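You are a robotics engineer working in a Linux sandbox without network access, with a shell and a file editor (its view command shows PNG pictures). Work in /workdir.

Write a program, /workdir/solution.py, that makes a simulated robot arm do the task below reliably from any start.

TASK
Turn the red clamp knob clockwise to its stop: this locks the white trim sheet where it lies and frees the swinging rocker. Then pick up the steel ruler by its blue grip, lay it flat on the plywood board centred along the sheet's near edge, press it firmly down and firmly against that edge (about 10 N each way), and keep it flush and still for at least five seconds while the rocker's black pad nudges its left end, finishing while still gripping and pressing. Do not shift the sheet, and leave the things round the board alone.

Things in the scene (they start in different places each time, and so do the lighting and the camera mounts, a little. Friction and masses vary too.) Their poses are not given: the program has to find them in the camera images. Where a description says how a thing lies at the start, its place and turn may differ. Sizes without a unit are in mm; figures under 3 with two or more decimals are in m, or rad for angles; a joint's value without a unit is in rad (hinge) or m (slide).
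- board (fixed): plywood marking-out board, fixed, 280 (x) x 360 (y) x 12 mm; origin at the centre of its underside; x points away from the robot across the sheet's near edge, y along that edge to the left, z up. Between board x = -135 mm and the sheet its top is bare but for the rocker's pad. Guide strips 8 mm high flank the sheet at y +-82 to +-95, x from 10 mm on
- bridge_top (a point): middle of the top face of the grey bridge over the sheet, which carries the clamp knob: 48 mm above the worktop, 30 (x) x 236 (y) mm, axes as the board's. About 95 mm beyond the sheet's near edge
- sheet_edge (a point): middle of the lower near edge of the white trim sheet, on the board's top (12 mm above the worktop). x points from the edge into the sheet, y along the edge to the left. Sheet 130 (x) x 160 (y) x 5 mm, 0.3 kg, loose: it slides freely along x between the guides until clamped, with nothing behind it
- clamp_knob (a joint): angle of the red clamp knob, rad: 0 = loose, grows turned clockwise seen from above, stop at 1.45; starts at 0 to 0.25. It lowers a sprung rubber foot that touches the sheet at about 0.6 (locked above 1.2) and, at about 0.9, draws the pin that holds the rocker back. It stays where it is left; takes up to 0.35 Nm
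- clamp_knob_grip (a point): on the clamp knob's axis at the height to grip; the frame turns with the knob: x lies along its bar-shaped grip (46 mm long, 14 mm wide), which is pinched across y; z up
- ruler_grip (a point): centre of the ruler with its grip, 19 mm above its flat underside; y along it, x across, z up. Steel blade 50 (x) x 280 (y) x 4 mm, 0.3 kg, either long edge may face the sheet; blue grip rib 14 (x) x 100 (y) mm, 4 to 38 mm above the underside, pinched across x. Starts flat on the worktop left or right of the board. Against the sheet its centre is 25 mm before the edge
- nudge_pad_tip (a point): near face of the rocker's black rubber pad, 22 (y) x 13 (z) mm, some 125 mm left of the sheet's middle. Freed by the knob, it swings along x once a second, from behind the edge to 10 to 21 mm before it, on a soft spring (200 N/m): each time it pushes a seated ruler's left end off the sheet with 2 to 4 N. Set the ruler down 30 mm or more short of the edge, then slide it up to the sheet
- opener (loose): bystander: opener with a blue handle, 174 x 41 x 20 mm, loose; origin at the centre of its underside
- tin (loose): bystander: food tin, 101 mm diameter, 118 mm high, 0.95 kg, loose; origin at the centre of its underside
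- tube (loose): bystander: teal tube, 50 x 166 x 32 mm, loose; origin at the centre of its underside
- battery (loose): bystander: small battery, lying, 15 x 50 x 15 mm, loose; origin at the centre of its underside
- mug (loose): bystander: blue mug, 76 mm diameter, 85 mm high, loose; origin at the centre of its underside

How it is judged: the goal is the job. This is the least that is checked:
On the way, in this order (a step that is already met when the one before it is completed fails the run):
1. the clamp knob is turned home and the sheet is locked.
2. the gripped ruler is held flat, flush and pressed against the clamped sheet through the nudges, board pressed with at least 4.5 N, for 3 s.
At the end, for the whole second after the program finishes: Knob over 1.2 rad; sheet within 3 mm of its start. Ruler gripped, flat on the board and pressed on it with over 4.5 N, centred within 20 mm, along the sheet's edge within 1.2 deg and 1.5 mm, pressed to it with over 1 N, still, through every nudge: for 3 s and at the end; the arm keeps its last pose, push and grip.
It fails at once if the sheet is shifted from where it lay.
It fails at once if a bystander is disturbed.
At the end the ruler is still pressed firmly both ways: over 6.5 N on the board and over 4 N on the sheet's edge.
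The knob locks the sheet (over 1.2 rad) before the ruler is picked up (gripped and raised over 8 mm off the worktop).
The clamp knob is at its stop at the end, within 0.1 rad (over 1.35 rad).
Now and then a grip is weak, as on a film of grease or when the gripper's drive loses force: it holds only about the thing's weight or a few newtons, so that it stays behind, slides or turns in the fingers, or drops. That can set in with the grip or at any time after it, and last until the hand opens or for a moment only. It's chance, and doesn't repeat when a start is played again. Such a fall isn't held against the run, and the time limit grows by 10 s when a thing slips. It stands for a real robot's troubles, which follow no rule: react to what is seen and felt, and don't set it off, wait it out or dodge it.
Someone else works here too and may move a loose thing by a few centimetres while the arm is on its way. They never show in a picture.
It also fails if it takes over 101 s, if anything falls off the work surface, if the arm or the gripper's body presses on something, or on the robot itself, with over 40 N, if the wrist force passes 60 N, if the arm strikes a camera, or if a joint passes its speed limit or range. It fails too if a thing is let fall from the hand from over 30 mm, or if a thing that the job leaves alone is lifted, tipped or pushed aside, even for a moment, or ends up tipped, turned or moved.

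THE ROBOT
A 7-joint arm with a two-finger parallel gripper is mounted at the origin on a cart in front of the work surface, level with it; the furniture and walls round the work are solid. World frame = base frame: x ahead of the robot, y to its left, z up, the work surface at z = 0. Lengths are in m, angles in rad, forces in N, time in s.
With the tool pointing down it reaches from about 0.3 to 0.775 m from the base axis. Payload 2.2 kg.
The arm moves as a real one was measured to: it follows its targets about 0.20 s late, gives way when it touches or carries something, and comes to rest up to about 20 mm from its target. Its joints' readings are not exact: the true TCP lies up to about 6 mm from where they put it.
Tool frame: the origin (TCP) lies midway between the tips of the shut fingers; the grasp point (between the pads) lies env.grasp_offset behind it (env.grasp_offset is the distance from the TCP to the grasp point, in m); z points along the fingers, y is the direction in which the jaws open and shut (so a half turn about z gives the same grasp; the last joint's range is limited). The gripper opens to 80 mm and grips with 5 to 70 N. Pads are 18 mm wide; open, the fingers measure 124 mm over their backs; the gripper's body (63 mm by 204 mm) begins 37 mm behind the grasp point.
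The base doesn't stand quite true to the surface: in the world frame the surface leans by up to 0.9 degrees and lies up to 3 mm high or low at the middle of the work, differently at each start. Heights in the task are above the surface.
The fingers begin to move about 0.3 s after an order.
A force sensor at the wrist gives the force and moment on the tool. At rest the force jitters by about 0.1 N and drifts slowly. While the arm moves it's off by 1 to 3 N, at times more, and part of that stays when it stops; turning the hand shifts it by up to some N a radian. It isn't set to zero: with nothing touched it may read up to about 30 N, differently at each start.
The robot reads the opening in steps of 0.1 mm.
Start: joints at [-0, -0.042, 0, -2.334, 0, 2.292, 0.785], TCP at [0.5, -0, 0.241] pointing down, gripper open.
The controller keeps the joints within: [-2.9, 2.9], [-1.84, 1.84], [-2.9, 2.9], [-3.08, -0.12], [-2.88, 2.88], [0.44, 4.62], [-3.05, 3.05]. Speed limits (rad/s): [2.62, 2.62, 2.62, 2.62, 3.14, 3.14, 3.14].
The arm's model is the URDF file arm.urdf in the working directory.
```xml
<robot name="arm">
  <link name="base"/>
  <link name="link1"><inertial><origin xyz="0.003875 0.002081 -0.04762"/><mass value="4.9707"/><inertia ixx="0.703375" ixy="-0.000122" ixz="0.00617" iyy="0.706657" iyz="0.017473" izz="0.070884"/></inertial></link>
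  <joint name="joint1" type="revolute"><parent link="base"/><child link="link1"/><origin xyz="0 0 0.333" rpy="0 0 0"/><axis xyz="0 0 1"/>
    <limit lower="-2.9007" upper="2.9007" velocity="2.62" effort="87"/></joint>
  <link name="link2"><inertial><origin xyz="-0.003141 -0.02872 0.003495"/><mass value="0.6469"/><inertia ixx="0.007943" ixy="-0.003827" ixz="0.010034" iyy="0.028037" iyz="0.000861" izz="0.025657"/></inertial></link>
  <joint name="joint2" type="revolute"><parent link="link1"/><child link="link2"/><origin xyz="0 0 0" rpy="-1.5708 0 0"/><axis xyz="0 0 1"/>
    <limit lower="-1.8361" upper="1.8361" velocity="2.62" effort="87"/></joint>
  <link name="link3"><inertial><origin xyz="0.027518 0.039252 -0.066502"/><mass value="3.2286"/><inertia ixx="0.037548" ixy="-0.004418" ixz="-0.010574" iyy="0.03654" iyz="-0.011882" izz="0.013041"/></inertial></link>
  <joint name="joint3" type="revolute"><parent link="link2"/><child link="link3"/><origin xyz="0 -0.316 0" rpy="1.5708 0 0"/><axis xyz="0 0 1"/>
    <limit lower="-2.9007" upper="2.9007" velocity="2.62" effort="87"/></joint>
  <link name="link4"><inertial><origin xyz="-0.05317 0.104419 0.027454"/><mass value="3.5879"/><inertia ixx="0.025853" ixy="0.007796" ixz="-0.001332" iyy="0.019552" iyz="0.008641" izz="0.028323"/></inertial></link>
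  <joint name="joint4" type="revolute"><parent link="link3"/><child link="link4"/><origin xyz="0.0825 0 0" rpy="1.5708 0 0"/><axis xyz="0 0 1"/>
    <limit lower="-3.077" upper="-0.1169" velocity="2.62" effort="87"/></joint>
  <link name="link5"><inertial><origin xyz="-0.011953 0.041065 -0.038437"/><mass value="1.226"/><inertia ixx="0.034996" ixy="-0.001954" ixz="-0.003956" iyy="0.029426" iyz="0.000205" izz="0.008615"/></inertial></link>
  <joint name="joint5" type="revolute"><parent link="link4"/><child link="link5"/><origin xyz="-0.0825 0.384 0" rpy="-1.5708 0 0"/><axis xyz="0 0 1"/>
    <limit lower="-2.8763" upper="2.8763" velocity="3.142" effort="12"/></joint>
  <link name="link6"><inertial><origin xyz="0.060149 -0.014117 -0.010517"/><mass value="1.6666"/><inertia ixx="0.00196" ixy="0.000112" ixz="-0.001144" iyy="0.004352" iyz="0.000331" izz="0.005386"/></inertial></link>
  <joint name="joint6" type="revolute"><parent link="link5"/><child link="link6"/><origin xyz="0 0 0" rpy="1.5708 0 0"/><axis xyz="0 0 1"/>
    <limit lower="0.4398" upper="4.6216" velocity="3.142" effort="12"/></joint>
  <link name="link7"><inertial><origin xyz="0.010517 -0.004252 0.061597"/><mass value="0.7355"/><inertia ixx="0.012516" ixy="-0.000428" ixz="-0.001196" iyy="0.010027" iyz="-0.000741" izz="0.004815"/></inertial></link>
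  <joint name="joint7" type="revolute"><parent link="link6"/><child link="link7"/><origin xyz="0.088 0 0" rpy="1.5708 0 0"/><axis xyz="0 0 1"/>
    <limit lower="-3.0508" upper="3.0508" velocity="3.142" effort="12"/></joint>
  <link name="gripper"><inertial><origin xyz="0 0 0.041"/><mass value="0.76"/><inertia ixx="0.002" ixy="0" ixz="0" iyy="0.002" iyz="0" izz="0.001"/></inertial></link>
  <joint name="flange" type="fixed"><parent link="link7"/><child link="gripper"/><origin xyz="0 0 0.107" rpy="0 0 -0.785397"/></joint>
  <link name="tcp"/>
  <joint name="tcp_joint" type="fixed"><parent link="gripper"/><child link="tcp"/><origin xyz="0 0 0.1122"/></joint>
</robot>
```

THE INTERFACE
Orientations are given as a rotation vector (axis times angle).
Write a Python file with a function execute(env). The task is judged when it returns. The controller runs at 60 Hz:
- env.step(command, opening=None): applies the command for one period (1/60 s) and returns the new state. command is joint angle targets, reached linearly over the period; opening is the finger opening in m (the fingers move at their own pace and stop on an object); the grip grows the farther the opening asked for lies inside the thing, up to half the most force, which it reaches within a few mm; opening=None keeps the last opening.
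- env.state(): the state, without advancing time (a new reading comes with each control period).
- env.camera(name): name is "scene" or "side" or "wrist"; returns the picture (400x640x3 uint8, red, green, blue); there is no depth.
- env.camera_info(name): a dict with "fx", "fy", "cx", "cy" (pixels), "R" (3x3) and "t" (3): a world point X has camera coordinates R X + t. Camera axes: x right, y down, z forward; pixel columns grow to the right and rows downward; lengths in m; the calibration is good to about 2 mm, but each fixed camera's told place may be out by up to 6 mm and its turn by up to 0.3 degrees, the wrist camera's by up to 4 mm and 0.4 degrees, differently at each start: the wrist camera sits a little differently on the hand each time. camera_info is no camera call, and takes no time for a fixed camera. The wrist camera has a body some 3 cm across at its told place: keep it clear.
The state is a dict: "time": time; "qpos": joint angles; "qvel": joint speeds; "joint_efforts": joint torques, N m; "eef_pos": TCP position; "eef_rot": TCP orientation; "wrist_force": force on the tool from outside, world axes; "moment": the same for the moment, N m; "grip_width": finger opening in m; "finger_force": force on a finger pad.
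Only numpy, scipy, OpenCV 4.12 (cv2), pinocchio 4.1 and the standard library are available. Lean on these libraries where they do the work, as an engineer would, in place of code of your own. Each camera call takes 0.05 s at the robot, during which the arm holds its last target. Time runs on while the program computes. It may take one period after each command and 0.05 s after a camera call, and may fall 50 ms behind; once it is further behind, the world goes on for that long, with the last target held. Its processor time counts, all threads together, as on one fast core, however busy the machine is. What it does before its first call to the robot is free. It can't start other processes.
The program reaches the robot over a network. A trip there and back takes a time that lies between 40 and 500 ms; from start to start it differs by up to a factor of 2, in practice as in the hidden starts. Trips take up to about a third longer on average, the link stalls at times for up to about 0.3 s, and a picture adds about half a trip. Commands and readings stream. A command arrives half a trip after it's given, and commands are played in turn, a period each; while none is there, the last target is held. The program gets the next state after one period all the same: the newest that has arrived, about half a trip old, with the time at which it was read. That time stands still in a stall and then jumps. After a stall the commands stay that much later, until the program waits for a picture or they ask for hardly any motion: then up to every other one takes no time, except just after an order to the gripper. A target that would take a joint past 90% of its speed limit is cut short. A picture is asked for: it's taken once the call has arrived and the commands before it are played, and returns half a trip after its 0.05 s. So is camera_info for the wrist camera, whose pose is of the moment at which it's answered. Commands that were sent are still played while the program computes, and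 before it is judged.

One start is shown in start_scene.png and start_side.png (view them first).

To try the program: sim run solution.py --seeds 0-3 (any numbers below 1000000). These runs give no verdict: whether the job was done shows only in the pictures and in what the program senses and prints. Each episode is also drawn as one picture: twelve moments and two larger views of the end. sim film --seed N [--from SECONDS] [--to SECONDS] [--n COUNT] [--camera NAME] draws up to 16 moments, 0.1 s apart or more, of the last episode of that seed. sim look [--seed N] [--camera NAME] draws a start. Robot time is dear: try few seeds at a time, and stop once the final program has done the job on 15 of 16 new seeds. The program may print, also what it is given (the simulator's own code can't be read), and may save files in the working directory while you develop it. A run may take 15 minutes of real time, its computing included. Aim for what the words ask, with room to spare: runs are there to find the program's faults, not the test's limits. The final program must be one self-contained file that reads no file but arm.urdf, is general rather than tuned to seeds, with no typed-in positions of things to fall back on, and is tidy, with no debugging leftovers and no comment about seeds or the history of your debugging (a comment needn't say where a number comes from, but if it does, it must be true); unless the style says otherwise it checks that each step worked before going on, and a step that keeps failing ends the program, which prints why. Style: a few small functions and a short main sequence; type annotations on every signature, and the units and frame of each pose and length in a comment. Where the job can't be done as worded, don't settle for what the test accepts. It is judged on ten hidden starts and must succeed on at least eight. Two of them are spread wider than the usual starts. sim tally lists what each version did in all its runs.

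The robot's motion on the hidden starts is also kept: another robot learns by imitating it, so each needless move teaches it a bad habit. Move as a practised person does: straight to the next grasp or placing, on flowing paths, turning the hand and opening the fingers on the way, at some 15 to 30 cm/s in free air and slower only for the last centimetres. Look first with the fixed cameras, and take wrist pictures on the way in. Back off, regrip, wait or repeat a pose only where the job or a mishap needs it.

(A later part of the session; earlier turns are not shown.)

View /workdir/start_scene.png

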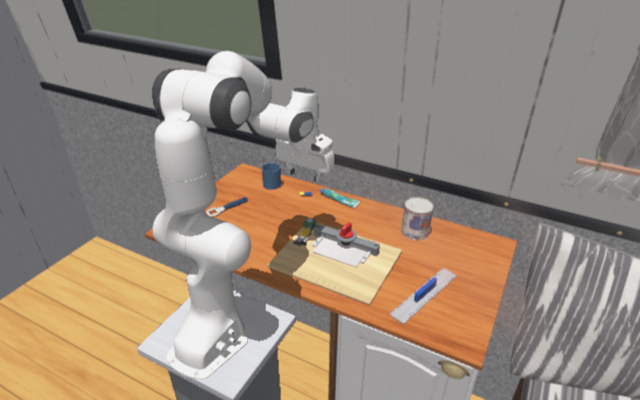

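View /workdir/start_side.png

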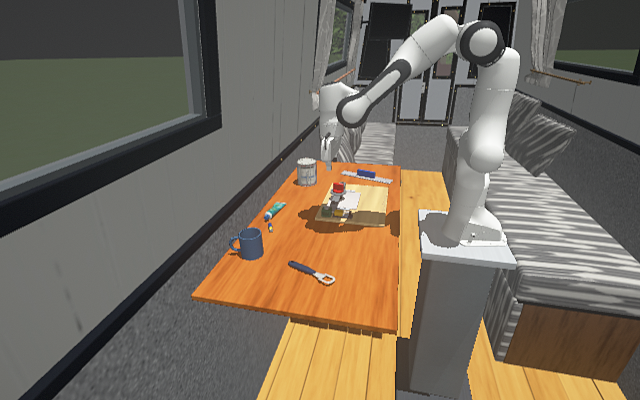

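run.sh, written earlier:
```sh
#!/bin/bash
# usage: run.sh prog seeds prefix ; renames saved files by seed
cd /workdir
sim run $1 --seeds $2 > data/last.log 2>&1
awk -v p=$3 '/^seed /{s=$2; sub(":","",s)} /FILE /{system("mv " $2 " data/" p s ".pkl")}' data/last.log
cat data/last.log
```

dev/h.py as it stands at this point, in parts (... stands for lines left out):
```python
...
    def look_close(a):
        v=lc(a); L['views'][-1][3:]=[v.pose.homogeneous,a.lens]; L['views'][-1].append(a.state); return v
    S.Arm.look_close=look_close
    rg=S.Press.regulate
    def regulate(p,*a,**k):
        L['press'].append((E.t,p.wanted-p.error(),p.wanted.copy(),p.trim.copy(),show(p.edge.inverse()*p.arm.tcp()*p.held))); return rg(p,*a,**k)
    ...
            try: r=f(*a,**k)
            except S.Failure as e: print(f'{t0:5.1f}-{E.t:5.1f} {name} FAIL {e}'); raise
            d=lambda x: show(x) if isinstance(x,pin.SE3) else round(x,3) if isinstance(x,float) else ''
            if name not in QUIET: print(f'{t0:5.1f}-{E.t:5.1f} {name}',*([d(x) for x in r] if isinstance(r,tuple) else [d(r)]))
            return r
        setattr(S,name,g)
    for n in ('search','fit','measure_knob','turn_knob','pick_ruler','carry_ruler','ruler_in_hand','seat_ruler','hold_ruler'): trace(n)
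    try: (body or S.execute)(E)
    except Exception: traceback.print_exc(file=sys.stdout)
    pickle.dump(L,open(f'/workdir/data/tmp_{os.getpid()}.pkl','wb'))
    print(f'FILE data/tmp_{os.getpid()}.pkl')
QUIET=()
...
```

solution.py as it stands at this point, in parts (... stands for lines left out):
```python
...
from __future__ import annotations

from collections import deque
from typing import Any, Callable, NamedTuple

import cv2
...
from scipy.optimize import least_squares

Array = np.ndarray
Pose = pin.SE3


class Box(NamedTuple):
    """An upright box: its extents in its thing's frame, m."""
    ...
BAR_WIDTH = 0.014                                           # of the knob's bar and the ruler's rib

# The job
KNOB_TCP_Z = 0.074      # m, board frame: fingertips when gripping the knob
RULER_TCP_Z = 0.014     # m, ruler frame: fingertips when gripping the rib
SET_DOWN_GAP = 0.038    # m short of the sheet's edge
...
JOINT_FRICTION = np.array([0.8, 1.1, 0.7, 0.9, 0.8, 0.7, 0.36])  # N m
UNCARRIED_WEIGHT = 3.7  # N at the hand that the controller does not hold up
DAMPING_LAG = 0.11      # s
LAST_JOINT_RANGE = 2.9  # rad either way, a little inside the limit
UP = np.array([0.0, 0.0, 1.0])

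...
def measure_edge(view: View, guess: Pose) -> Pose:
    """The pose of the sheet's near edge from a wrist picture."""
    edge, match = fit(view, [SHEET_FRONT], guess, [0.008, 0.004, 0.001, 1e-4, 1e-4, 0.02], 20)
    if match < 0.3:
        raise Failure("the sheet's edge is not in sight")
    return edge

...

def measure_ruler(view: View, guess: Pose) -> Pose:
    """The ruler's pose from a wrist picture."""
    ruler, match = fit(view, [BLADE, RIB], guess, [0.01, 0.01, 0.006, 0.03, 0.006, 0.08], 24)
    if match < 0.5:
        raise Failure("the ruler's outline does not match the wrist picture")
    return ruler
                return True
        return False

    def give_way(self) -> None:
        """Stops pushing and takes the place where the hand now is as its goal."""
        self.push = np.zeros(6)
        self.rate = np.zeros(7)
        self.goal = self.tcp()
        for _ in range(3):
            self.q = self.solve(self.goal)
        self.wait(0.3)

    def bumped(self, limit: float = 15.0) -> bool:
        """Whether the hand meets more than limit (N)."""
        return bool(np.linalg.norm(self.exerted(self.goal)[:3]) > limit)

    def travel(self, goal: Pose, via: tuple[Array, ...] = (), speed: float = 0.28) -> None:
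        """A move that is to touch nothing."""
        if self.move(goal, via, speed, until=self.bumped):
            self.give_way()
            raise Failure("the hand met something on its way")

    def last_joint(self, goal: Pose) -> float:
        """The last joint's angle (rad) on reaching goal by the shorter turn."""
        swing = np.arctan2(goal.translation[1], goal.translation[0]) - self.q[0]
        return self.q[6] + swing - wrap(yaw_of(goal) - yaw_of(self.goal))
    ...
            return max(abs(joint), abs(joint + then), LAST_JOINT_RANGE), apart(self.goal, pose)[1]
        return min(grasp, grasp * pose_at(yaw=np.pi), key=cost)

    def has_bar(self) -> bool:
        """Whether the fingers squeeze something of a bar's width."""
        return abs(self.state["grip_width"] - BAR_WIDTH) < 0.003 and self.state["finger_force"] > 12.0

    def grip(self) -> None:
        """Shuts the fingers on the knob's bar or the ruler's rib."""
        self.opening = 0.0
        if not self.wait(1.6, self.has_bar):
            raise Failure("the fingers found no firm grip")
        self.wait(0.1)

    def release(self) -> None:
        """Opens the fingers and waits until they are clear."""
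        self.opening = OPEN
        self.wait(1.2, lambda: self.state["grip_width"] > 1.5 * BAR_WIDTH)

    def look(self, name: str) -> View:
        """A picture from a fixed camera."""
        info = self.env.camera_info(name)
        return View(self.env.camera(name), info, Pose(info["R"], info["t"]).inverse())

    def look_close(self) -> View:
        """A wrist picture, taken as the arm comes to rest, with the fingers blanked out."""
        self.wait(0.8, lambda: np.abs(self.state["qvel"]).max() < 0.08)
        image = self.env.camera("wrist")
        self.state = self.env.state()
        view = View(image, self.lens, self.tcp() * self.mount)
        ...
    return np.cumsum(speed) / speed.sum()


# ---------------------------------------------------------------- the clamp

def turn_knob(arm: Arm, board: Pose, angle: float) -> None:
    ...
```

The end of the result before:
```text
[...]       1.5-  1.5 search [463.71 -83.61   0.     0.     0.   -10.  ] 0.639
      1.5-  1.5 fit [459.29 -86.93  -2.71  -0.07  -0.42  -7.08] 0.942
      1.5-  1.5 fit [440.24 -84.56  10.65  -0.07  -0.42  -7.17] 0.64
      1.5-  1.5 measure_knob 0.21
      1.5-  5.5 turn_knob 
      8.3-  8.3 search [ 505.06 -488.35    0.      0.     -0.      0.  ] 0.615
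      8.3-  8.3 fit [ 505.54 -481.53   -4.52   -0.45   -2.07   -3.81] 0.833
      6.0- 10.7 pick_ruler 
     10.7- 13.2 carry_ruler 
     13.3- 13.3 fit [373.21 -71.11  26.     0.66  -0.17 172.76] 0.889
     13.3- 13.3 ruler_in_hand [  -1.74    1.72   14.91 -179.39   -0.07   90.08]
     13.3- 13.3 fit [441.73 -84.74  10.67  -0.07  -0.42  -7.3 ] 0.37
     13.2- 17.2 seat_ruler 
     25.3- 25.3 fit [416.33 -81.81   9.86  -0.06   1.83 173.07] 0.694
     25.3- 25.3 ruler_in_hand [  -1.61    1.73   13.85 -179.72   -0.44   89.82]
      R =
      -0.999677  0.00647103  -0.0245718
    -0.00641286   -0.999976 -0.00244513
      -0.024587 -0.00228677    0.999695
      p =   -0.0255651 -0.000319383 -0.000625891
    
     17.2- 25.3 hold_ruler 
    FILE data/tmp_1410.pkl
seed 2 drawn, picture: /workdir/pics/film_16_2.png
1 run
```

View /workdir/pics/a.png

View /workdir/pics/b.png

View /workdir/pics/film_16_2.png

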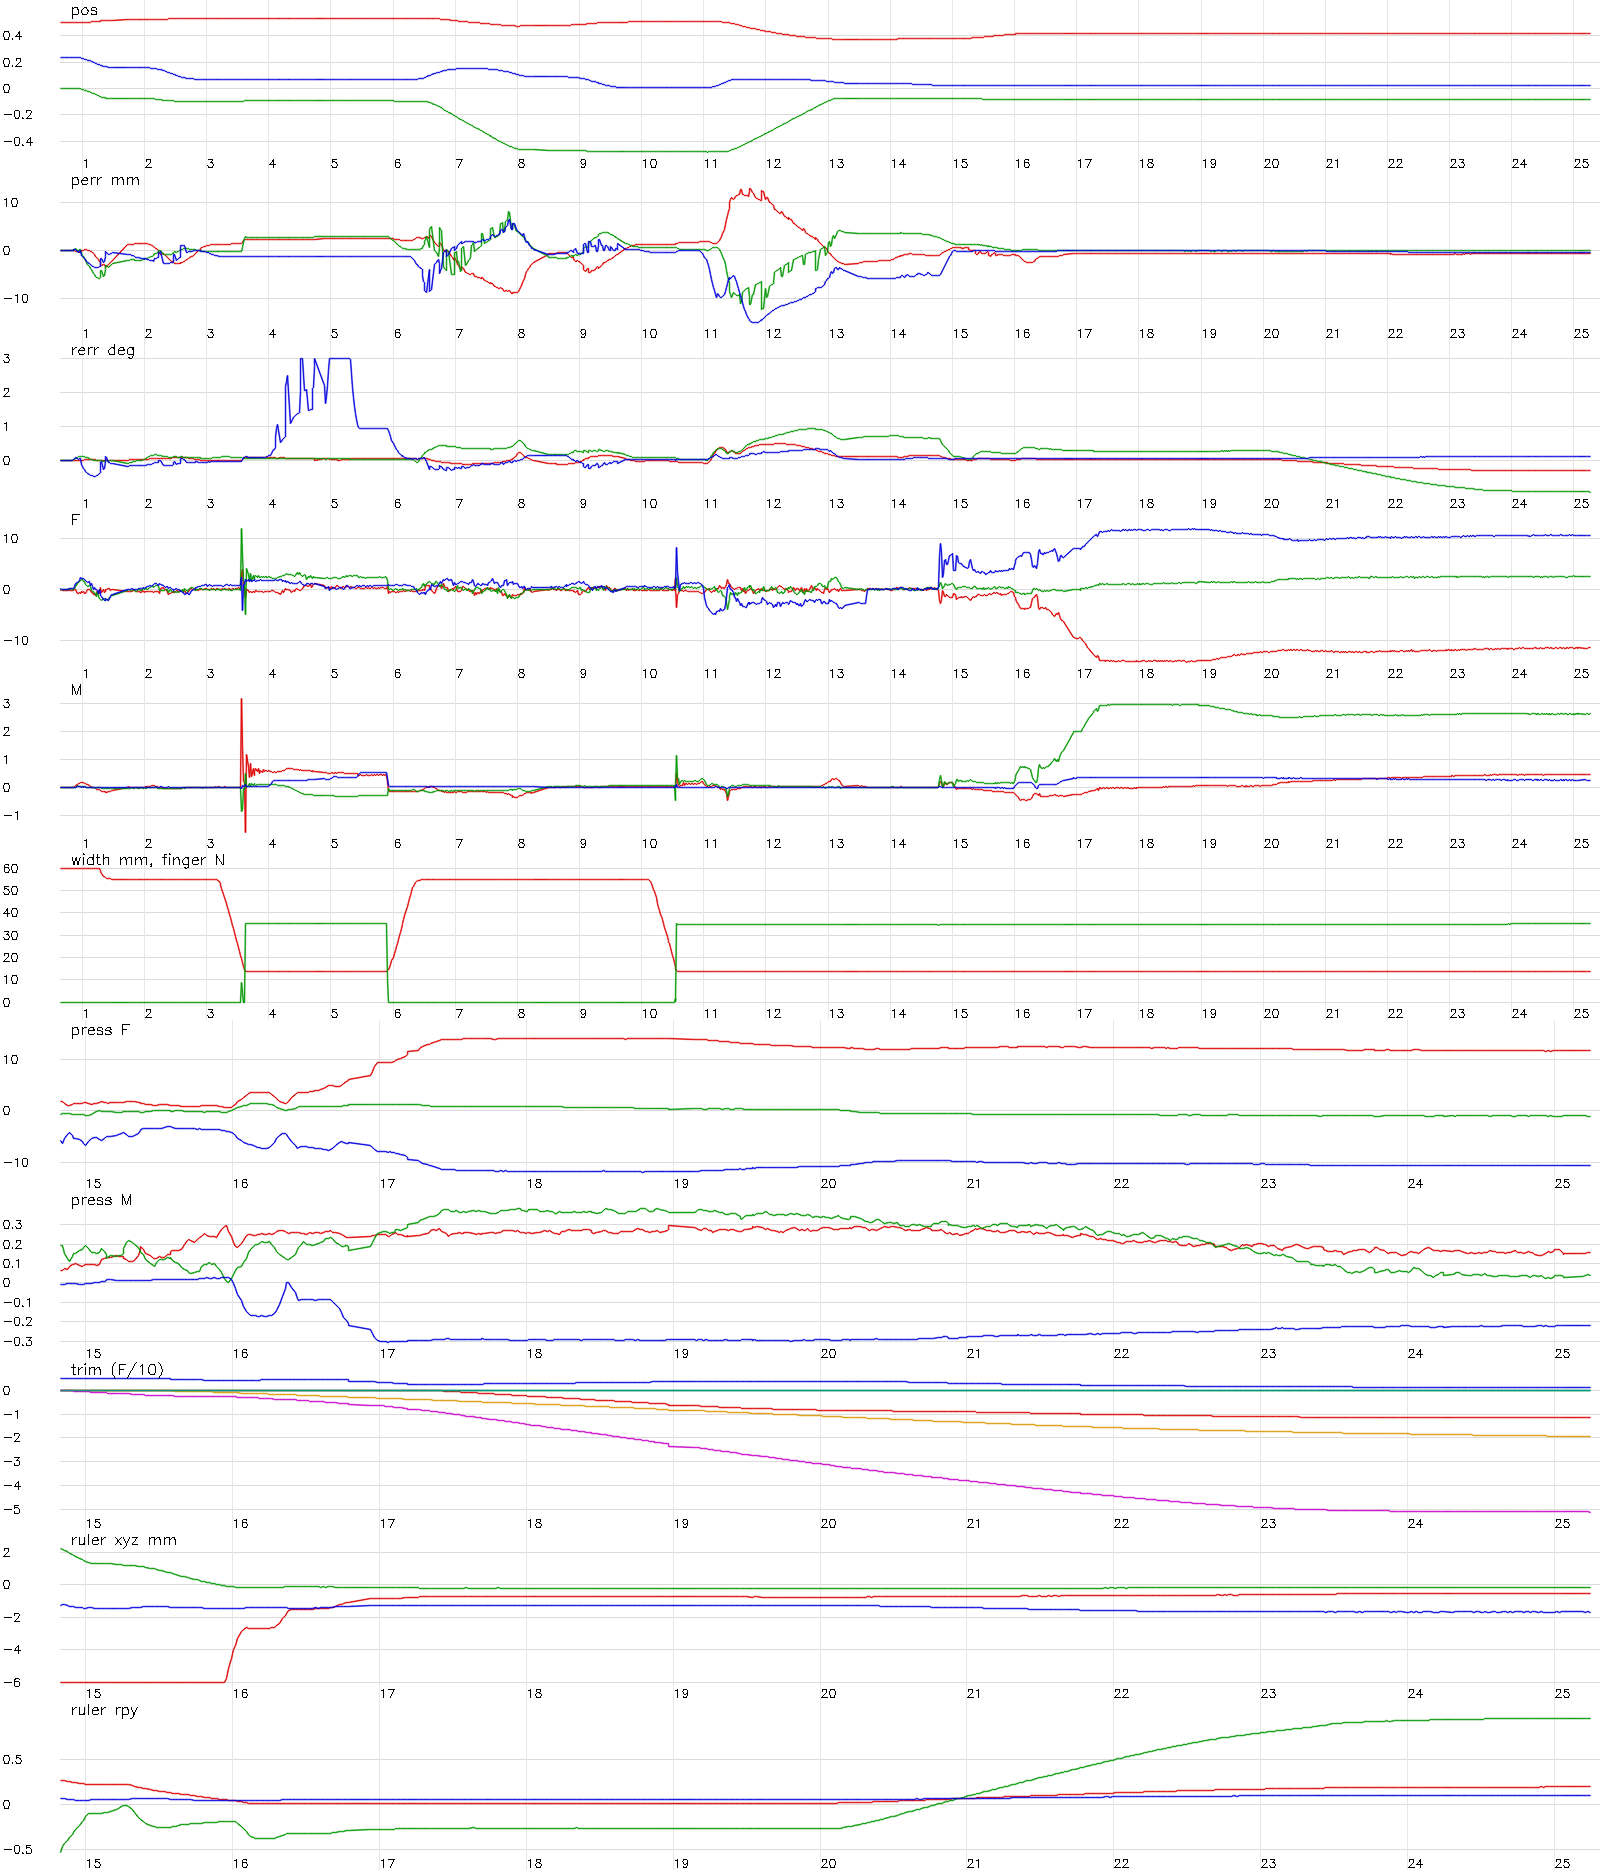

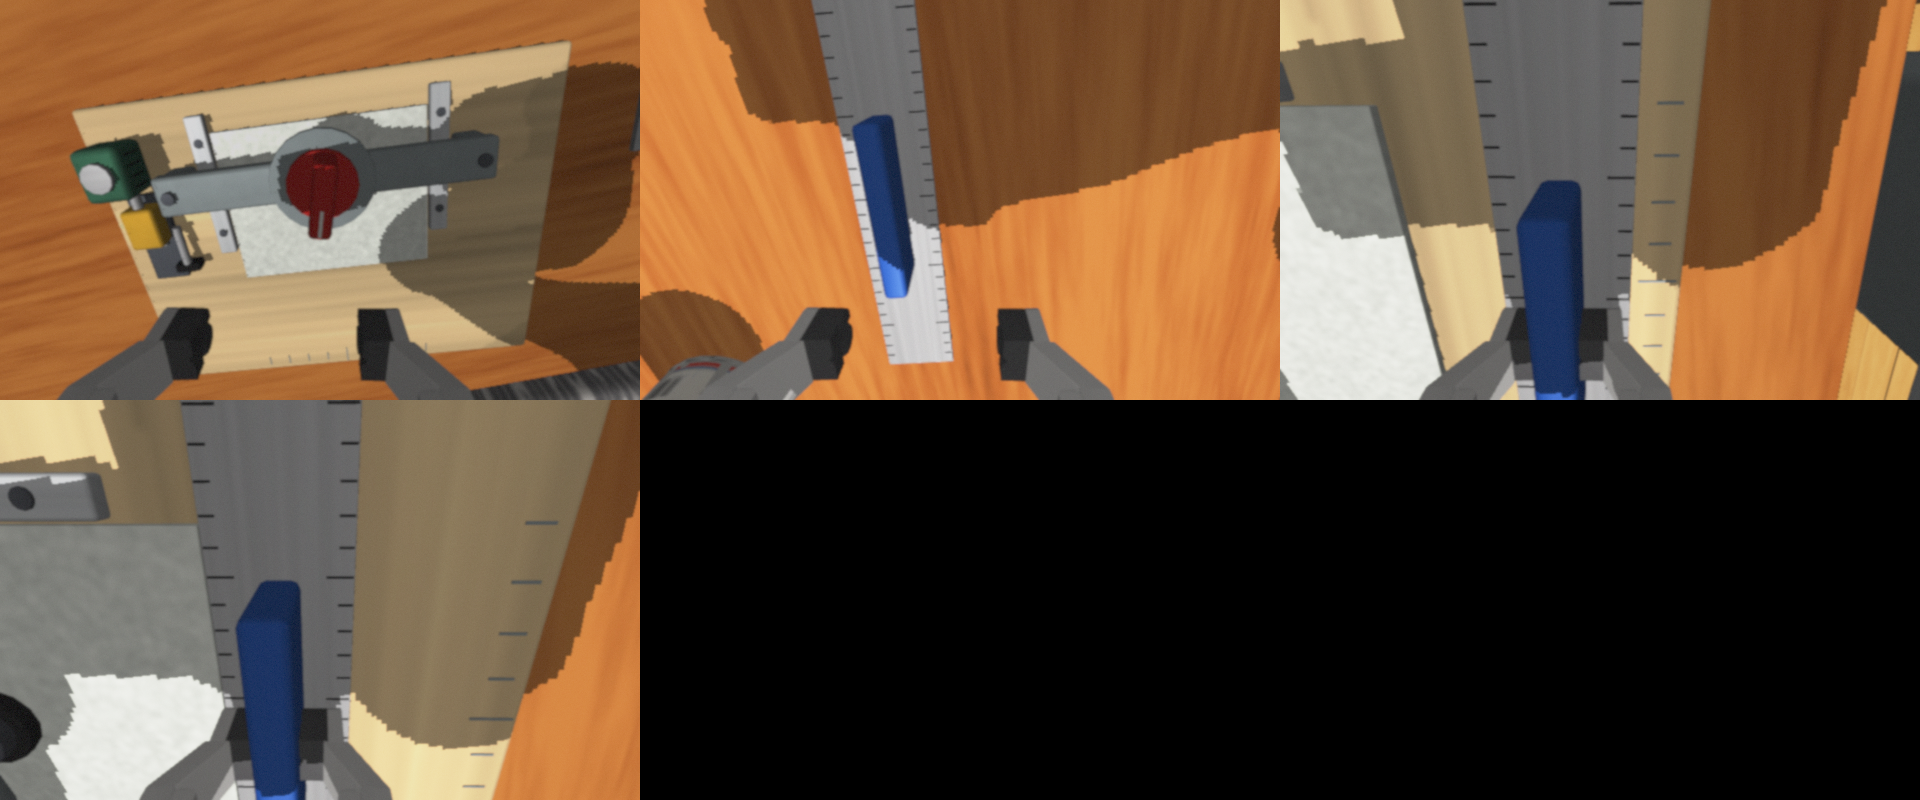

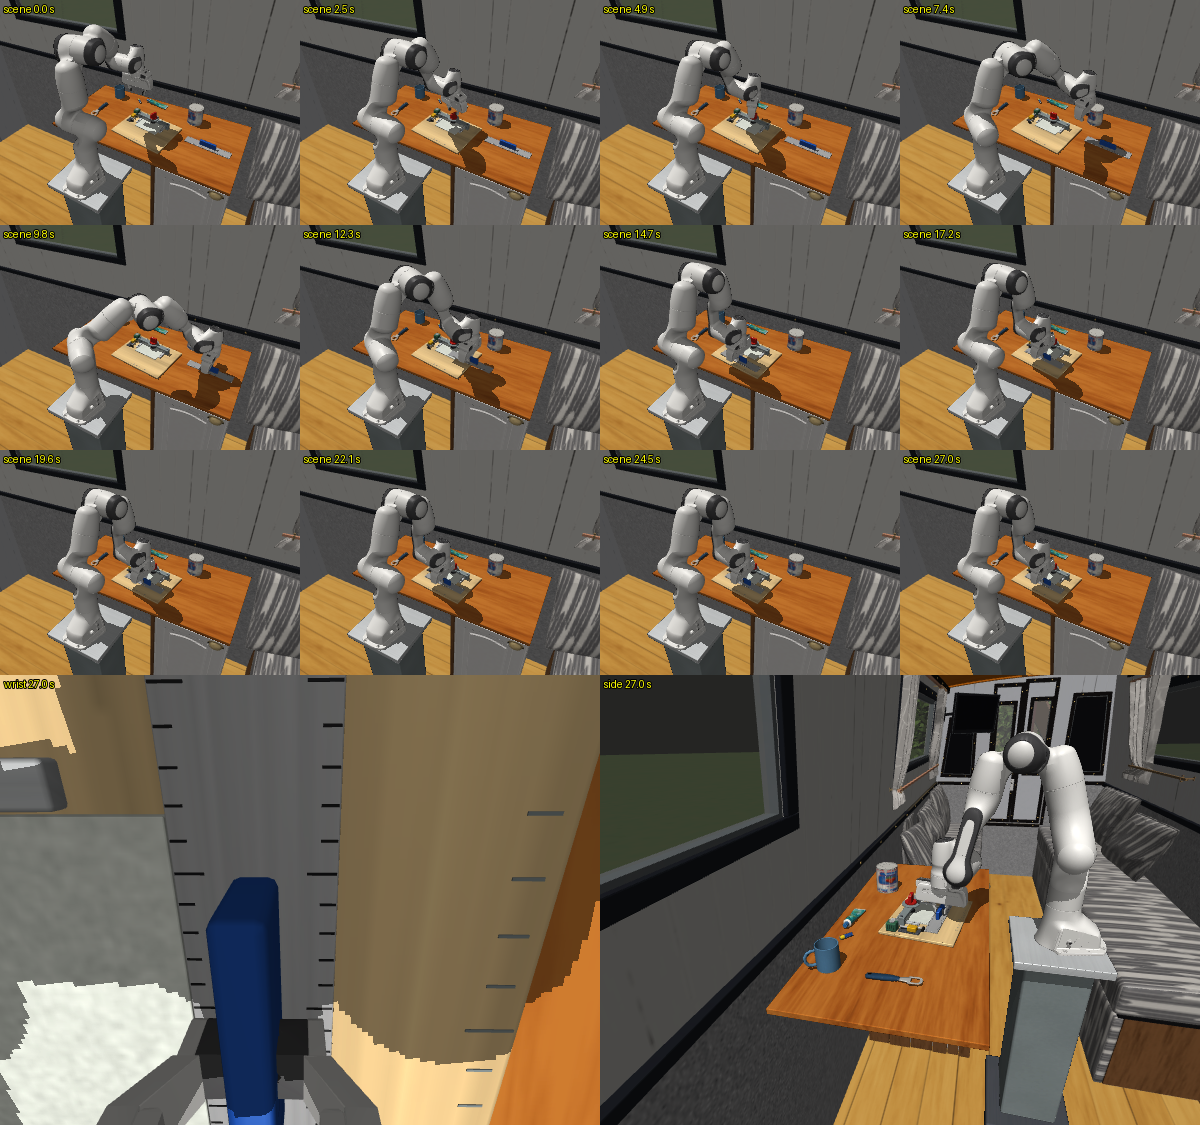

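```bash
cd /workdir; python - <<'E'
s=open('solution.py').read()
def rep(a,b):
    global s
    assert s.count(a)==1,a
    s=s.replace(a,b)
rep("from typing import Any, Callable, NamedTuple","from typing import Any, Callable, NamedTuple, TypeVar")
rep("Pose = pin.SE3\n","Pose = pin.SE3\nResult = TypeVar(\"Result\")\n")
rep("# The job\n","RULER_WEIGHT = 3.0                                          # N\n\n# The job\n")
rep("rib\n\nRULER_WEIGHT","rib\nRULER_WEIGHT")
rep('''    ruler, match = fit(view, [BLADE, RIB], guess, [0.01, 0.01, 0.006, 0.03, 0.006, 0.08], 24)
''','''    guess, _ = fit(view, [RIB], guess, [0.02, 0.03, 0.003, 0.01, 1e-4, 0.08], 120)
    ruler, match = fit(view, [BLADE, RIB], guess, [0.01, 0.01, 0.008, 0.04, 1e-4, 0.08], 18)
''')
rep("if match < 0.3:\n        raise Failure(\"the sheet's edge","if match < 0.2:\n        raise Failure(\"the sheet's edge")
a=s.index("    def give_way(self)"); b=s.index("    def last_joint(")
s=s[:a]+'''    def give_way(self) -> None:
        """Stops pushing and settles where the hand was last felt to be."""
        self.push = np.zeros(6)
        self.move(self.tcp())

    def bumped(self) -> bool:
        """Whether the hand has run into something."""
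        return bool(np.linalg.norm(self.exerted(self.goal)[:3]) > 14.0)

    def travel(self, goal: Pose, via: tuple[Array, ...] = (), speed: float = 0.28, shut: bool = False) -> None:
        """A move that is to touch nothing. With shut, the fingers are ordered to close as it ends."""
        def watch() -> bool:
            if shut and apart(self.goal, goal)[0] < 0.008:
                self.opening = 0.0
            return self.bumped()

        if self.move(goal, via, speed, until=watch):
            self.give_way()
            raise Failure("the hand met something on its way")

'''+s[b:]
a=s.index("    def has_bar(self)"); b=s.index("    def look(self")
s=s[:a]+'''    def has_bar(self) -> bool:
        """Whether the fingers are on something as wide as the knob's bar or the ruler's rib."""
        return abs(self.state["grip_width"] - BAR_WIDTH) < 0.003

    def firm(self) -> bool:
        """Whether they squeeze it hard."""
        return self.has_bar() and self.state["finger_force"] > 18.0

    def grasp(self, pose: Pose) -> None:
        """Comes down to the TCP pose and grips there."""
        self.tare()
        self.travel(pose, (pose.translation + 0.055 * UP,), speed=0.17, shut=True)
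        if not self.wait(1.5, self.firm):
            raise Failure("the fingers found no firm grip")

    def release(self) -> None:
        """Opens the fingers and waits until they have let go."""
        self.opening = OPEN
        self.wait(1.2, lambda: self.state["grip_width"] > BAR_WIDTH + 0.004 and self.state["finger_force"] < 1.0)

'''+s[b:]
rep('''        """A wrist picture, taken as the arm comes to rest, with the fingers blanked out."""
        self.wait(0.8, lambda: np.abs(self.state["qvel"]).max() < 0.08)
''','''        """A wrist picture at the end of a move, with the fingers blanked out."""
''')
a=s.index("# ---------------------------------------------------------------- the clamp")
s=s[:a]+'''def persist(name: str, step: Callable[[], Result], recover: Callable[[], None]) -> Result:
    """Does the step; after a mishap, recovers and tries again, a few times at most."""
    for _ in range(TRIES - 1):
        try:
            return step()
        except Failure as why:
            print(f"{name}: {why}; trying again")
            recover()
    return step()


# ---------------------------------------------------------------- the clamp

def survey_board(arm: Arm, rough: Pose) -> tuple[Pose, Pose, float]:
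    """Moves in over the knob. Returns the board's and the sheet edge's poses and the knob's angle (rad)."""
    arm.opening = OPEN
    arm.travel(arm.handier(rough * pose_at(x=KNOB_X) * tool_at(KNOB_LOOK_Z, -0.12), then=KNOB_STOP))
    view = arm.look_close()
    board = measure_board(view)
    return board, measure_edge(view, board * pose_at(x=EDGE_X, z=BOARD.z[1])), measure_knob(view, board)


def turn_knob(arm: Arm, axis: Pose, angle: float) -> None:
    """Grips the knob, which stands at angle (rad) about axis, and turns it until the stop is felt."""
    grasp = arm.handier(axis * tool_at(KNOB_TCP_Z, -angle), then=KNOB_STOP - angle)
    arm.grasp(grasp)

    def turned() -> float:
        hand = wrap(-yaw_of(axis.inverse() * arm.tcp()) - KNOB_STOP / 2, np.pi) + KNOB_STOP / 2
        return hand - max(arm.state["grip_width"] - BAR_WIDTH, 0.0) / PAD_WIDTH  # a lagging bar spreads the pads

    def at_stop() -> bool:
        return turned() > KNOB_STOP - 0.06 and arm.exerted(arm.tcp())[5] > 0.45

    if arm.move(grasp * pose_at(yaw=KNOB_STOP - angle + 0.025), turn_rate=1.3, until=lambda: not arm.has_bar()):
        raise Failure("the knob turned in the fingers")
    if not (arm.wait(0.35, at_stop) or arm.move(arm.goal * pose_at(yaw=0.1), turn_rate=0.12, until=at_stop)):
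        raise Failure(f"the knob stayed at {turned():.2f} rad, with no stop felt")
    arm.release()


def lock_sheet(arm: Arm, board: Pose, angle: float) -> None:
    """Turns the knob home from angle (rad)."""
    def look_again() -> None:
        nonlocal angle
        arm.release()
        arm.move(pose_at(z=KNOB_LOOK_Z - arm.goal.translation[2]) * arm.goal)
        angle = measure_knob(arm.look_close(), board)

    persist("knob", lambda: turn_knob(arm, board * pose_at(x=KNOB_X), angle), look_again)


# ---------------------------------------------------------------- the ruler

GRASP = tool_at(RULER_TCP_Z, np.pi / 2)  # the TCP in the ruler's frame


def look_for_ruler(arm: Arm, rough: Pose, edge: Pose) -> Pose:
    """Arcs over to the ruler's rough pose and returns its pose as the wrist camera sees it."""
    swing = np.arctan2(*edge.translation[1::-1]) - np.arctan2(*rough.translation[1::-1])
    hover = arm.handier(pose_at(z=0.075) * rough * GRASP, then=swing - wrap(yaw_of(edge) - yaw_of(rough), np.pi))
    here, there = arm.goal.translation, hover.translation
    rise = min(0.11, 0.5 * np.linalg.norm((there - here)[:2]))  # m, to clear the knob
    arm.travel(hover, (here + rise * UP, here + rise * UP, there + 0.6 * rise * UP))
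    view = arm.look_close()
    rough = spot_ruler([view])
    return measure_ruler(view, Pose(edge.rotation, rough.translation) * pose_at(yaw=yaw_of(rough) - yaw_of(edge)))


def pick_ruler(arm: Arm, rough: Pose, edge: Pose) -> None:
    """Grips the ruler by the middle of its rib."""
    def look_round() -> None:
        nonlocal rough
        rough = spot_ruler([arm.look("scene"), arm.look("side")])

    ruler = persist("ruler", lambda: look_for_ruler(arm, rough, edge), look_round)
    arm.grasp(arm.handier(ruler * GRASP))


def carry_ruler(arm: Arm, edge: Pose) -> None:
    """Brings the ruler to just above its set-down place, keeping to the near side of the fixtures."""
    hover = arm.handier(edge * pose_at(x=BLADE.x[0] - SET_DOWN_GAP, z=0.02) * GRASP)
    here, there = arm.goal.translation, hover.translation
    height = here[2] + min(0.095, 0.015 + 0.4 * np.linalg.norm(there - here))  # m
    near = [min(here[0], there[0]), 0.85 * here[1] + 0.15 * there[1], height]
    via = np.array([[*here[:2], height], near, near, [*there[:2], height]])
    arm.push[2] = RULER_WEIGHT
    if arm.move(hover, tuple(via), speed=0.25, turn_rate=1.0, until=lambda: not arm.has_bar() or arm.bumped()):
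        raise Failure("the ruler met something" if arm.has_bar() else "the ruler slipped out of the fingers")


def ruler_in_hand(arm: Arm, view: View) -> Pose:
    """The ruler's pose in the tool frame; fails if it has slid or turned in the fingers."""
    held = arm.tcp().inverse() * measure_ruler(view, arm.tcp() * GRASP.inverse())
    shift, turn = apart(held, GRASP.inverse())
    if shift > 0.011 or turn > 0.07 or not arm.firm():
        raise Failure("the ruler is not held true and firm")
    return held


class Press:
    """Presses the gripped ruler on the board, levelling and squaring it by feel.

    Everything is in the sheet edge's axes; moments are about the centre of the ruler's underside.
    """
    FORCE_SLACK = 0.8                           # N of error left alone
    LEVERS = np.array([0.14, 0.025, 0.08])      # m: half the ruler's length and width, half the edge
    LEAN_SLACK = 0.3                            # share of those levers left alone
    LEAN_RATE, LEAN_LIMIT = 0.018, 0.03         # rad/s, rad

    def __init__(self, arm: Arm, edge: Pose, held: Pose) -> None:
        self.arm, self.edge, self.held = arm, edge, held       # held: the ruler in the tool frame
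        self.goal = edge.inverse() * arm.goal * held           # the ruler's, in the edge's frame
        self.floor = self.contact().translation[2]             # m, world height at touchdown
        self.force = np.array([0.0, 0.0, -PRESS / 2])          # N wanted
        self.trim = np.array([0.0, 0.0, RULER_WEIGHT + PRESS / 2])  # N added to get it
        self.lean = np.zeros(3)                                # rad added to the goal

    def contact(self) -> Pose:
        """The frame in which the pressing is measured. The jaws centre the rib."""
        return Pose(self.edge.rotation, self.arm.tcp().act(self.held.translation * [1.0, 0.0, 1.0]))

    def errors(self) -> tuple[Array, Array]:
        """The force that is lacking (N), and the moment that is lacking as a share of what would tip the ruler."""
        felt = self.arm.exerted(self.contact())
        moment = np.array([0.0, 0.0, -self.force[0] * PUSH_LINE_Y])
        tipping = self.LEVERS * [-self.force[2], -self.force[2], PRESS]
        return self.force - felt[:3], (moment - felt[3:]) / tipping

    def step(self, seated: bool = False) -> None:
        """One period of pressing; once seated, the push on the edge and the heading are trimmed too."""
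        if not self.arm.firm() or self.contact().translation[2] < self.floor - 0.005:
            raise Failure("the grip gave way under the pressing")
        force, tipping = self.errors()
        self.trim += 2.0 * DT * beyond(force, self.FORCE_SLACK) * [seated, 0.0, 1.0]
        self.lean += self.LEAN_RATE * DT * beyond(np.clip(tipping, -1.0, 1.0), self.LEAN_SLACK) * [1.0, 1.0, seated]
        self.lean = np.clip(self.lean, -self.LEAN_LIMIT, self.LEAN_LIMIT)
        load = pin.Force(self.force + self.trim, np.array([0.0, 0.0, -self.force[0] * PUSH_LINE_Y]))
        lever = self.contact().translation - self.arm.tcp().translation
        self.arm.push = Pose(self.edge.rotation, lever).act(load).vector
        ruler = Pose(pin.exp3(self.lean) @ self.goal.rotation, self.goal.translation)
        self.arm.step(self.edge * ruler * self.held.inverse())

    def steady(self) -> bool:
        """Whether the ruler is pressed as wanted and bears on its whole underside and the whole edge."""
        force, tipping = self.errors()
        return -3.5 < force[0] < 1.5 and -1.5 < force[2] < 3.5 and np.abs(tipping).max() < 0.75


def beyond(error: Array, slack: float) -> Array:
    """The part of each error that exceeds the slack."""
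    return error - np.clip(error, -slack, slack)


def set_down(arm: Arm, edge: Pose) -> Press:
    """Checks the ruler in the hand and lowers it on to the board, short of the sheet."""
    view = arm.look_close()
    held, edge = ruler_in_hand(arm, view), measure_edge(view, edge)
    ruler = arm.handier(edge * pose_at(x=BLADE.x[0] - SET_DOWN_GAP) * GRASP) * GRASP.inverse()
    down = ruler * held.inverse()
    arm.wait(0.17)
    arm.tare()
    if not arm.move(pose_at(z=-0.016) * down, (down.translation + 0.01 * UP,) * 2, speed=0.025,
                    until=lambda: arm.exerted(edge)[2] < -2.5):
        raise Failure("the ruler found no board under it")
    return Press(arm, edge, held)


def seat_ruler(press: Press) -> None:
    """Slides the lightly pressed ruler up to the sheet, then presses it firmly both ways."""
    start, friction = press.goal.translation[0], []
    for done in progress(0.75):
        press.goal.translation[0] = start + done * (BLADE.x[0] - start)
        press.step()
        friction.append(-press.errors()[0][0])
    light = press.force
    firm = np.array([PRESS + np.clip(np.median(friction), 0.0, 3.0), 0.0, -PRESS - 1.0])  # the board takes some push
    for done in progress(0.4):
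        press.force = light + done * (firm - light)
        press.step()


def check_seat(arm: Arm, edge: Pose) -> None:
    """Fails unless the wrist camera sees the ruler centred along the edge."""
    held = ruler_in_hand(arm, arm.look_close())
    ruler = edge.inverse() * arm.tcp() * held
    offset = np.abs(ruler.translation - [BLADE.x[0], 0.0, 0.0])
    if np.any(offset > [0.005, 0.012, 0.007]) or abs(wrap(yaw_of(ruler), np.pi)) > np.radians(1.0):
        raise Failure("the ruler does not lie along the sheet's edge")


def hold_ruler(arm: Arm, press: Press) -> None:
    """Keeps pressing until the ruler has lain flush and still for the whole hold time."""
    start = since = arm.state["time"]
    rest, checked = arm.tcp(), False
    while arm.state["time"] - since < HOLD_TIME:
        press.step(seated=True)
        shift, turn = apart(rest, arm.tcp())
        if not press.steady() or shift > 0.0007 or turn > 0.007:
            rest, checked, since = arm.tcp(), False, arm.state["time"]
            if since - start > 2 * HOLD_TIME:
                raise Failure("the ruler would not settle")
        elif not checked and arm.state["time"] - since > 1.0:
            check_seat(arm, press.edge)
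            checked = True


def put_down(arm: Arm) -> Pose:
    """After a mishap: sets down what is still in the fingers and lets go. Returns the ruler's likely pose."""
    arm.give_way()
    ruler = arm.tcp() * GRASP.inverse()
    if arm.opening == 0.0 and arm.state["grip_width"] > BAR_WIDTH / 2:
        arm.tare()
        arm.move(pose_at(z=-ruler.translation[2] - 0.02) * arm.goal, speed=0.035,
                 until=lambda: arm.exerted(pose_at())[2] < -4.0 or arm.state["grip_width"] < BAR_WIDTH / 2)
        arm.give_way()
    arm.release()
    return pose_at(*ruler.translation[:2], BOARD.z[1], yaw_of(ruler))


def lay_ruler(arm: Arm, rough: Pose, edge: Pose) -> None:
    """Fetches the ruler from its rough pose and holds it along the sheet's edge."""
    def attempt() -> None:
        pick_ruler(arm, rough, edge)
        carry_ruler(arm, edge)
        press = set_down(arm, edge)
        seat_ruler(press)
        hold_ruler(arm, press)

    def recover() -> None:
        nonlocal rough
        rough = put_down(arm)

    persist("ruler", attempt, recover)


def execute(env: Any) -> None:
    """Does the job, or prints why it had to stop."""
    try:
        arm = Arm(env)
        views = [arm.look("scene"), arm.look("side")]
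        rough_board, rough_ruler = spot_board(views), spot_ruler(views)
        board, edge, angle = survey_board(arm, rough_board)
        lock_sheet(arm, board, angle)
        lay_ruler(arm, rough_ruler, edge)
        print("done: the sheet is locked and the ruler is held along its edge")
    except Failure as why:
        print(f"stopped: {why}")
'''
rep("KNOB_TCP_Z = 0.074 ","KNOB_LOOK_Z = 0.16      # m, board frame: fingertips when looking at the board\nKNOB_TCP_Z = 0.074 ")
rep("LAST_JOINT_RANGE =","PAD_WIDTH = 0.018       # m\nLAST_JOINT_RANGE =")
open('solution.py','w').write(s)
s=open('dev/h.py').read()
a=s.index("    rg=S.Press.regulate"); b=s.index("    def trace")
s=s[:a]+'''    rg=S.Press.step
    def regulate(p,*a,**k):
        L['press'].append((E.t,p.arm.exerted(p.contact()),p.force.copy(),np.r_[p.trim,np.degrees(p.lean)],show(p.edge.inverse()*p.arm.tcp()*p.held))); return rg(p,*a,**k)
    S.Press.step=regulate
'''+s[b:]
rep("'seat_ruler','hold_ruler')","'seat_ruler','hold_ruler','set_down','put_down','check_seat')")
rep("    pickle.dump(L","""    if L['press']:
        p=L['press'][-1]; print('END felt',p[1],'want',p[2],'trim/lean',p[3],'pose',p[4])
    pickle.dump(L""")
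rep("if name not in QUIET: print","if name=='fit' and a[1]==[S.RIB]: return r\n            if name not in QUIET: print")
open('dev/h.py','w').write(s)
E
dev/run.sh dev/h.py 4-7 r
```

```text
seed 4: ran (22.82 s, 0.12 s of it while the program computed)
  peaks (forces smoothed over 0.04 s; joint_speed as a share of its limit): {'wrist_N': 19.12, 'joint_speed': 0.41}
  printed:
      0.0-  0.0 search [464.38 -34.77   0.     0.     0.    -7.5 ] 1.861
      0.0-  0.0 search [446.43 381.04   0.     0.    -0.   108.  ] 1.423
      1.1-  1.1 search [481.16 -51.45   0.     0.     0.   -10.  ] 0.639
      1.1-  1.1 fit [477.39 -55.44  -0.59  -0.51   0.09  -7.08] 0.943
      1.1-  1.1 fit [458.45 -52.57  12.87  -0.51   0.09  -7.22] 0.6
      1.1-  1.1 measure_knob 0.134
      1.1-  5.2 turn_knob 
      7.7-  7.7 search [450.66 382.72   0.     0.    -0.   108.  ] 0.731
      7.7-  7.7 fit [441.05 379.34  -0.62  -2.01   0.42 105.27] 0.876
      5.2-  9.5 pick_ruler 
      9.5- 12.0 carry_ruler 
     12.0- 12.0 fit [397.44 -45.51  34.92  -2.45   0.1   -7.11] 0.917
     12.0- 12.0 ruler_in_hand [  2.1    0.73  12.18 178.14  -0.    89.78]
     12.0- 12.0 fit [458.59 -45.93  12.83  -0.51   0.1   -6.84] 0.6
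     12.0- 13.7 set_down 
     13.7- 15.7 seat_ruler 
     17.1- 17.1 fit [432.15 -43.06  10.26   1.21  -0.38  -7.4 ] 0.667
     17.1- 17.1 ruler_in_hand [   1.9    -0.42   14.82 -179.74   -0.     90.1 ]
     17.1- 17.1 check_seat 
     15.7- 21.4 hold_ruler 
    done: the sheet is locked and the ruler is held along its edge
    END felt [ 11.7   -1.41 -11.78  -0.13  -0.07  -0.16] want [ 11.09   0.   -11.  ] trim/lean [-3.86  0.   13.19  0.16 -0.48  0.  ] pose [-25.46  -0.14   0.03  -0.4   -0.48  -0.24]
    FILE data/tmp_1467.pkl
seed 5: ran (38.94 s, 0.18 s of it while the program computed)
  peaks (forces smoothed over 0.04 s; joint_speed as a share of its limit): {'wrist_N': 18.16, 'joint_speed': 0.41}
  printed:
      0.0-  0.0 search [444.91  67.73   0.     0.     0.    -5.  ] 1.722
      0.0-  0.0 search [ 408.63 -345.97    0.      0.     -0.    152.  ] 1.692
      1.5-  1.5 search [452.04  77.51  -0.     0.     0.    -2.5 ] 0.611
      1.5-  1.5 fit [448.58  66.    -2.8    0.09  -0.55  -3.52] 0.942
      1.5-  1.5 fit [424.55  67.18  10.58   0.09  -0.55  -3.63] 0.64
      1.5-  1.5 measure_knob 0.107
      1.5-  6.7 turn_knob 
      9.0-  9.0 search [ 405.59 -364.67    0.      0.     -0.    152.  ] 0.654
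      9.0-  9.0 fit [ 408.61 -358.23   -6.45    0.65    0.46  152.71] 0.843
      6.7- 11.1 pick_ruler 
     11.1- 13.7 carry_ruler 
     13.7- 13.7 fit [360.03  76.06  31.07  -0.74   0.5  176.3 ] 0.914
     13.7- 13.7 ruler_in_hand [ -2.55   1.93  12.92 179.28  -0.    89.91]
     13.7- 13.7 fit [417.91  75.03  10.49   0.08  -0.55  -3.19] 0.615
     13.7- 15.6 set_down 
     15.6- 17.7 seat_ruler 
     19.3- 19.3 fit [392.89  77.74  15.69  -3.67   0.9  176.49] 0.714
     19.3- 19.3 ruler_in_hand FAIL the ruler is not held true and firm
     19.3- 19.3 check_seat FAIL the ruler is not held true and firm
     17.7- 19.3 hold_ruler FAIL the ruler is not held true and firm
    ruler: the ruler is not held true and firm; trying again
     19.3- 21.7 put_down [393.16  75.69  12.     0.    -0.   176.68]
     22.3- 22.3 search [388.18  87.06   0.     0.    -0.     0.  ] 0.462
     22.3- 22.3 fit [386.88  74.81  12.53   0.19  -0.55  -1.07] 0.923
     21.7- 24.2 pick_ruler 
     24.2- 24.7 carry_ruler 
     24.7- 24.7 fit [360.89  74.24  33.11  -0.36   0.57 176.24] 0.889
     24.7- 24.7 ruler_in_hand [ -2.48   1.84  14.16 179.67   0.    90.12]
     24.7- 24.7 fit [418.99  74.97  10.51   0.08  -0.55  -3.22] 0.615
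     24.7- 26.5 set_down 
     26.5- 28.6 seat_ruler 
     30.3- 30.3 fit [392.12  76.64   8.25   0.81   0.85 177.02] 0.611
     30.3- 30.3 ruler_in_hand [  -2.83    2.32   16.34 -179.38    0.     89.61]
     30.3- 30.3 check_seat 
     33.0- 33.0 fit [392.12  76.71   7.95   1.02   0.71 177.01] 0.611
     33.0- 33.0 ruler_in_hand [  -2.9     2.3    16.66 -179.16    0.     89.65]
     33.0- 33.0 check_seat 
     28.6- 37.4 hold_ruler 
    done: the sheet is locked and the ruler is held along its edge
    END felt [ 12.04  -0.75 -11.47  -0.15   0.01  -0.23] want [ 11.28   0.   -11.  ] trim/lean [-3.97  0.   15.28  0.01 -0.04  0.  ] pose [-26.5   -0.2    0.2   -0.06   0.17 179.75]
    FILE data/tmp_1466.pkl
seed 6: ran (25.27 s)
  peaks (forces smoothed over 0.04 s; joint_speed as a share of its limit): {'wrist_N': 21.32, 'joint_speed': 0.41}
  printed:
      0.0-  0.0 search [ 432.81 -106.31   -0.      0.      0.     -2.5 ] 1.833
      0.0-  0.0 search [ 443.   -441.15    0.      0.     -0.    140.  ] 1.692
      1.4-  1.4 search [ 433.65 -114.42    0.      0.      0.     -5.  ] 0.583
      1.4-  1.4 fit [ 430.24 -119.01    3.89   -0.35    0.53   -1.46] 0.94
      1.4-  1.4 fit [ 415.52 -118.65   17.61   -0.35    0.52   -1.55] 0.612
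      1.4-  1.4 measure_knob 0.227
      1.4-  5.4 turn_knob 
      7.4-  7.4 search [ 442.67 -452.49    0.      0.     -0.    140.  ] 0.654
      7.4-  7.4 fit [ 442.12 -449.6     7.24    1.66   -0.21  143.01] 0.742
      5.4-  9.1 pick_ruler 
      9.1- 11.3 carry_ruler 
     11.3- 11.3 fit [ 350.43 -111.51   37.52   -0.11   -0.62  178.55] 0.889
     11.3- 11.3 ruler_in_hand [ -1.66   2.13  14.03 179.56  -0.    89.92]
     11.3- 11.3 fit [ 416.06 -118.66   17.61   -0.35    0.53   -1.06] 0.393
     11.3- 13.1 set_down 
     13.1- 15.2 seat_ruler 
     17.0- 17.0 fit [ 389.38 -118.96   23.07   -2.22   -0.04  178.51] 0.73
     17.0- 17.0 ruler_in_hand [ -1.19   1.83   9.91 177.03  -0.    89.93]
     17.0- 17.0 check_seat 
     19.6- 19.6 fit [ 389.41 -118.98   23.08   -2.22   -0.07  178.53] 0.73
     19.6- 19.6 ruler_in_hand [ -1.17   1.8    9.91 177.02  -0.    89.9 ]
     19.6- 19.6 check_seat 
     15.2- 23.9 hold_ruler 
    done: the sheet is locked and the ruler is held along its edge
    END felt [ 11.18  -0.09 -10.17   0.15   0.08  -0.2 ] want [ 12.05   0.   -11.  ] trim/lean [-3.08  0.   10.29 -0.   -0.51  0.  ] pose [-26.98  -0.38   1.09  -0.04   0.45 179.57]
    FILE data/tmp_1469.pkl
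seed 7: ran (22.89 s, 0.12 s of it while the program computed)
  peaks (forces smoothed over 0.04 s; joint_speed as a share of its limit): {'wrist_N': 19.17, 'joint_speed': 0.45}
  printed:
      0.0-  0.0 search [532.32  -5.09   0.     0.     0.    -5.  ] 1.75
      0.0-  0.0 search [521.26 341.51   0.     0.    -0.   172.  ] 1.5
      1.3-  1.3 search [545.92  -2.14   0.     0.     0.    -7.5 ] 0.583
      1.3-  1.3 fit [544.27  -4.9    1.79  -0.05  -0.57  -4.15] 0.942
      1.3-  1.3 fit [522.09  -3.57  14.85  -0.05  -0.57  -4.12] 0.64
      1.3-  1.3 measure_knob 0.049
      1.3-  5.5 turn_knob 
      8.0-  8.0 search [520.08 333.83   0.     0.    -0.   172.  ] 0.692
      8.0-  8.0 fit [522.24 332.63   7.86  -0.71   0.55 174.9 ] 0.924
      5.5-  9.7 pick_ruler 
      9.7- 11.9 carry_ruler 
     11.9- 11.9 fit [458.79   1.38  34.4   -0.21  -0.5   -3.84] 0.944
     11.9- 11.9 ruler_in_hand [  1.35  -0.35  13.71 179.96  -0.    89.68]
     11.9- 11.9 fit [522.3    2.17  14.85  -0.04  -0.57  -4.36] 0.586
     11.9- 13.7 set_down 
     13.7- 15.8 seat_ruler 
     17.2- 17.2 fit [495.73   3.78  12.38   1.74  -0.97  -4.57] 0.667
     17.2- 17.2 ruler_in_hand [   1.16   -1.52   16.06 -178.4    -0.01   90.34]
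     17.2- 17.2 check_seat 
     15.8- 21.5 hold_ruler 
    done: the sheet is locked and the ruler is held along its edge
    END felt [ 11.86  -1.18 -11.79  -0.18  -0.09  -0.04] want [ 11.15   0.   -11.  ] trim/lean [-3.44  0.   11.76  0.22 -0.48 -0.  ] pose [-25.49  -0.23   0.14   0.14  -0.4    0.44]
    FILE data/tmp_1470.pkl
seed 4 drawn, picture: /workdir/pics/film_20_4.png
seed 5 drawn, picture: /workdir/pics/film_20_5.png
seed 6 drawn, picture: /workdir/pics/film_20_6.png
seed 7 drawn, picture: /workdir/pics/film_20_7.png
4 run
```

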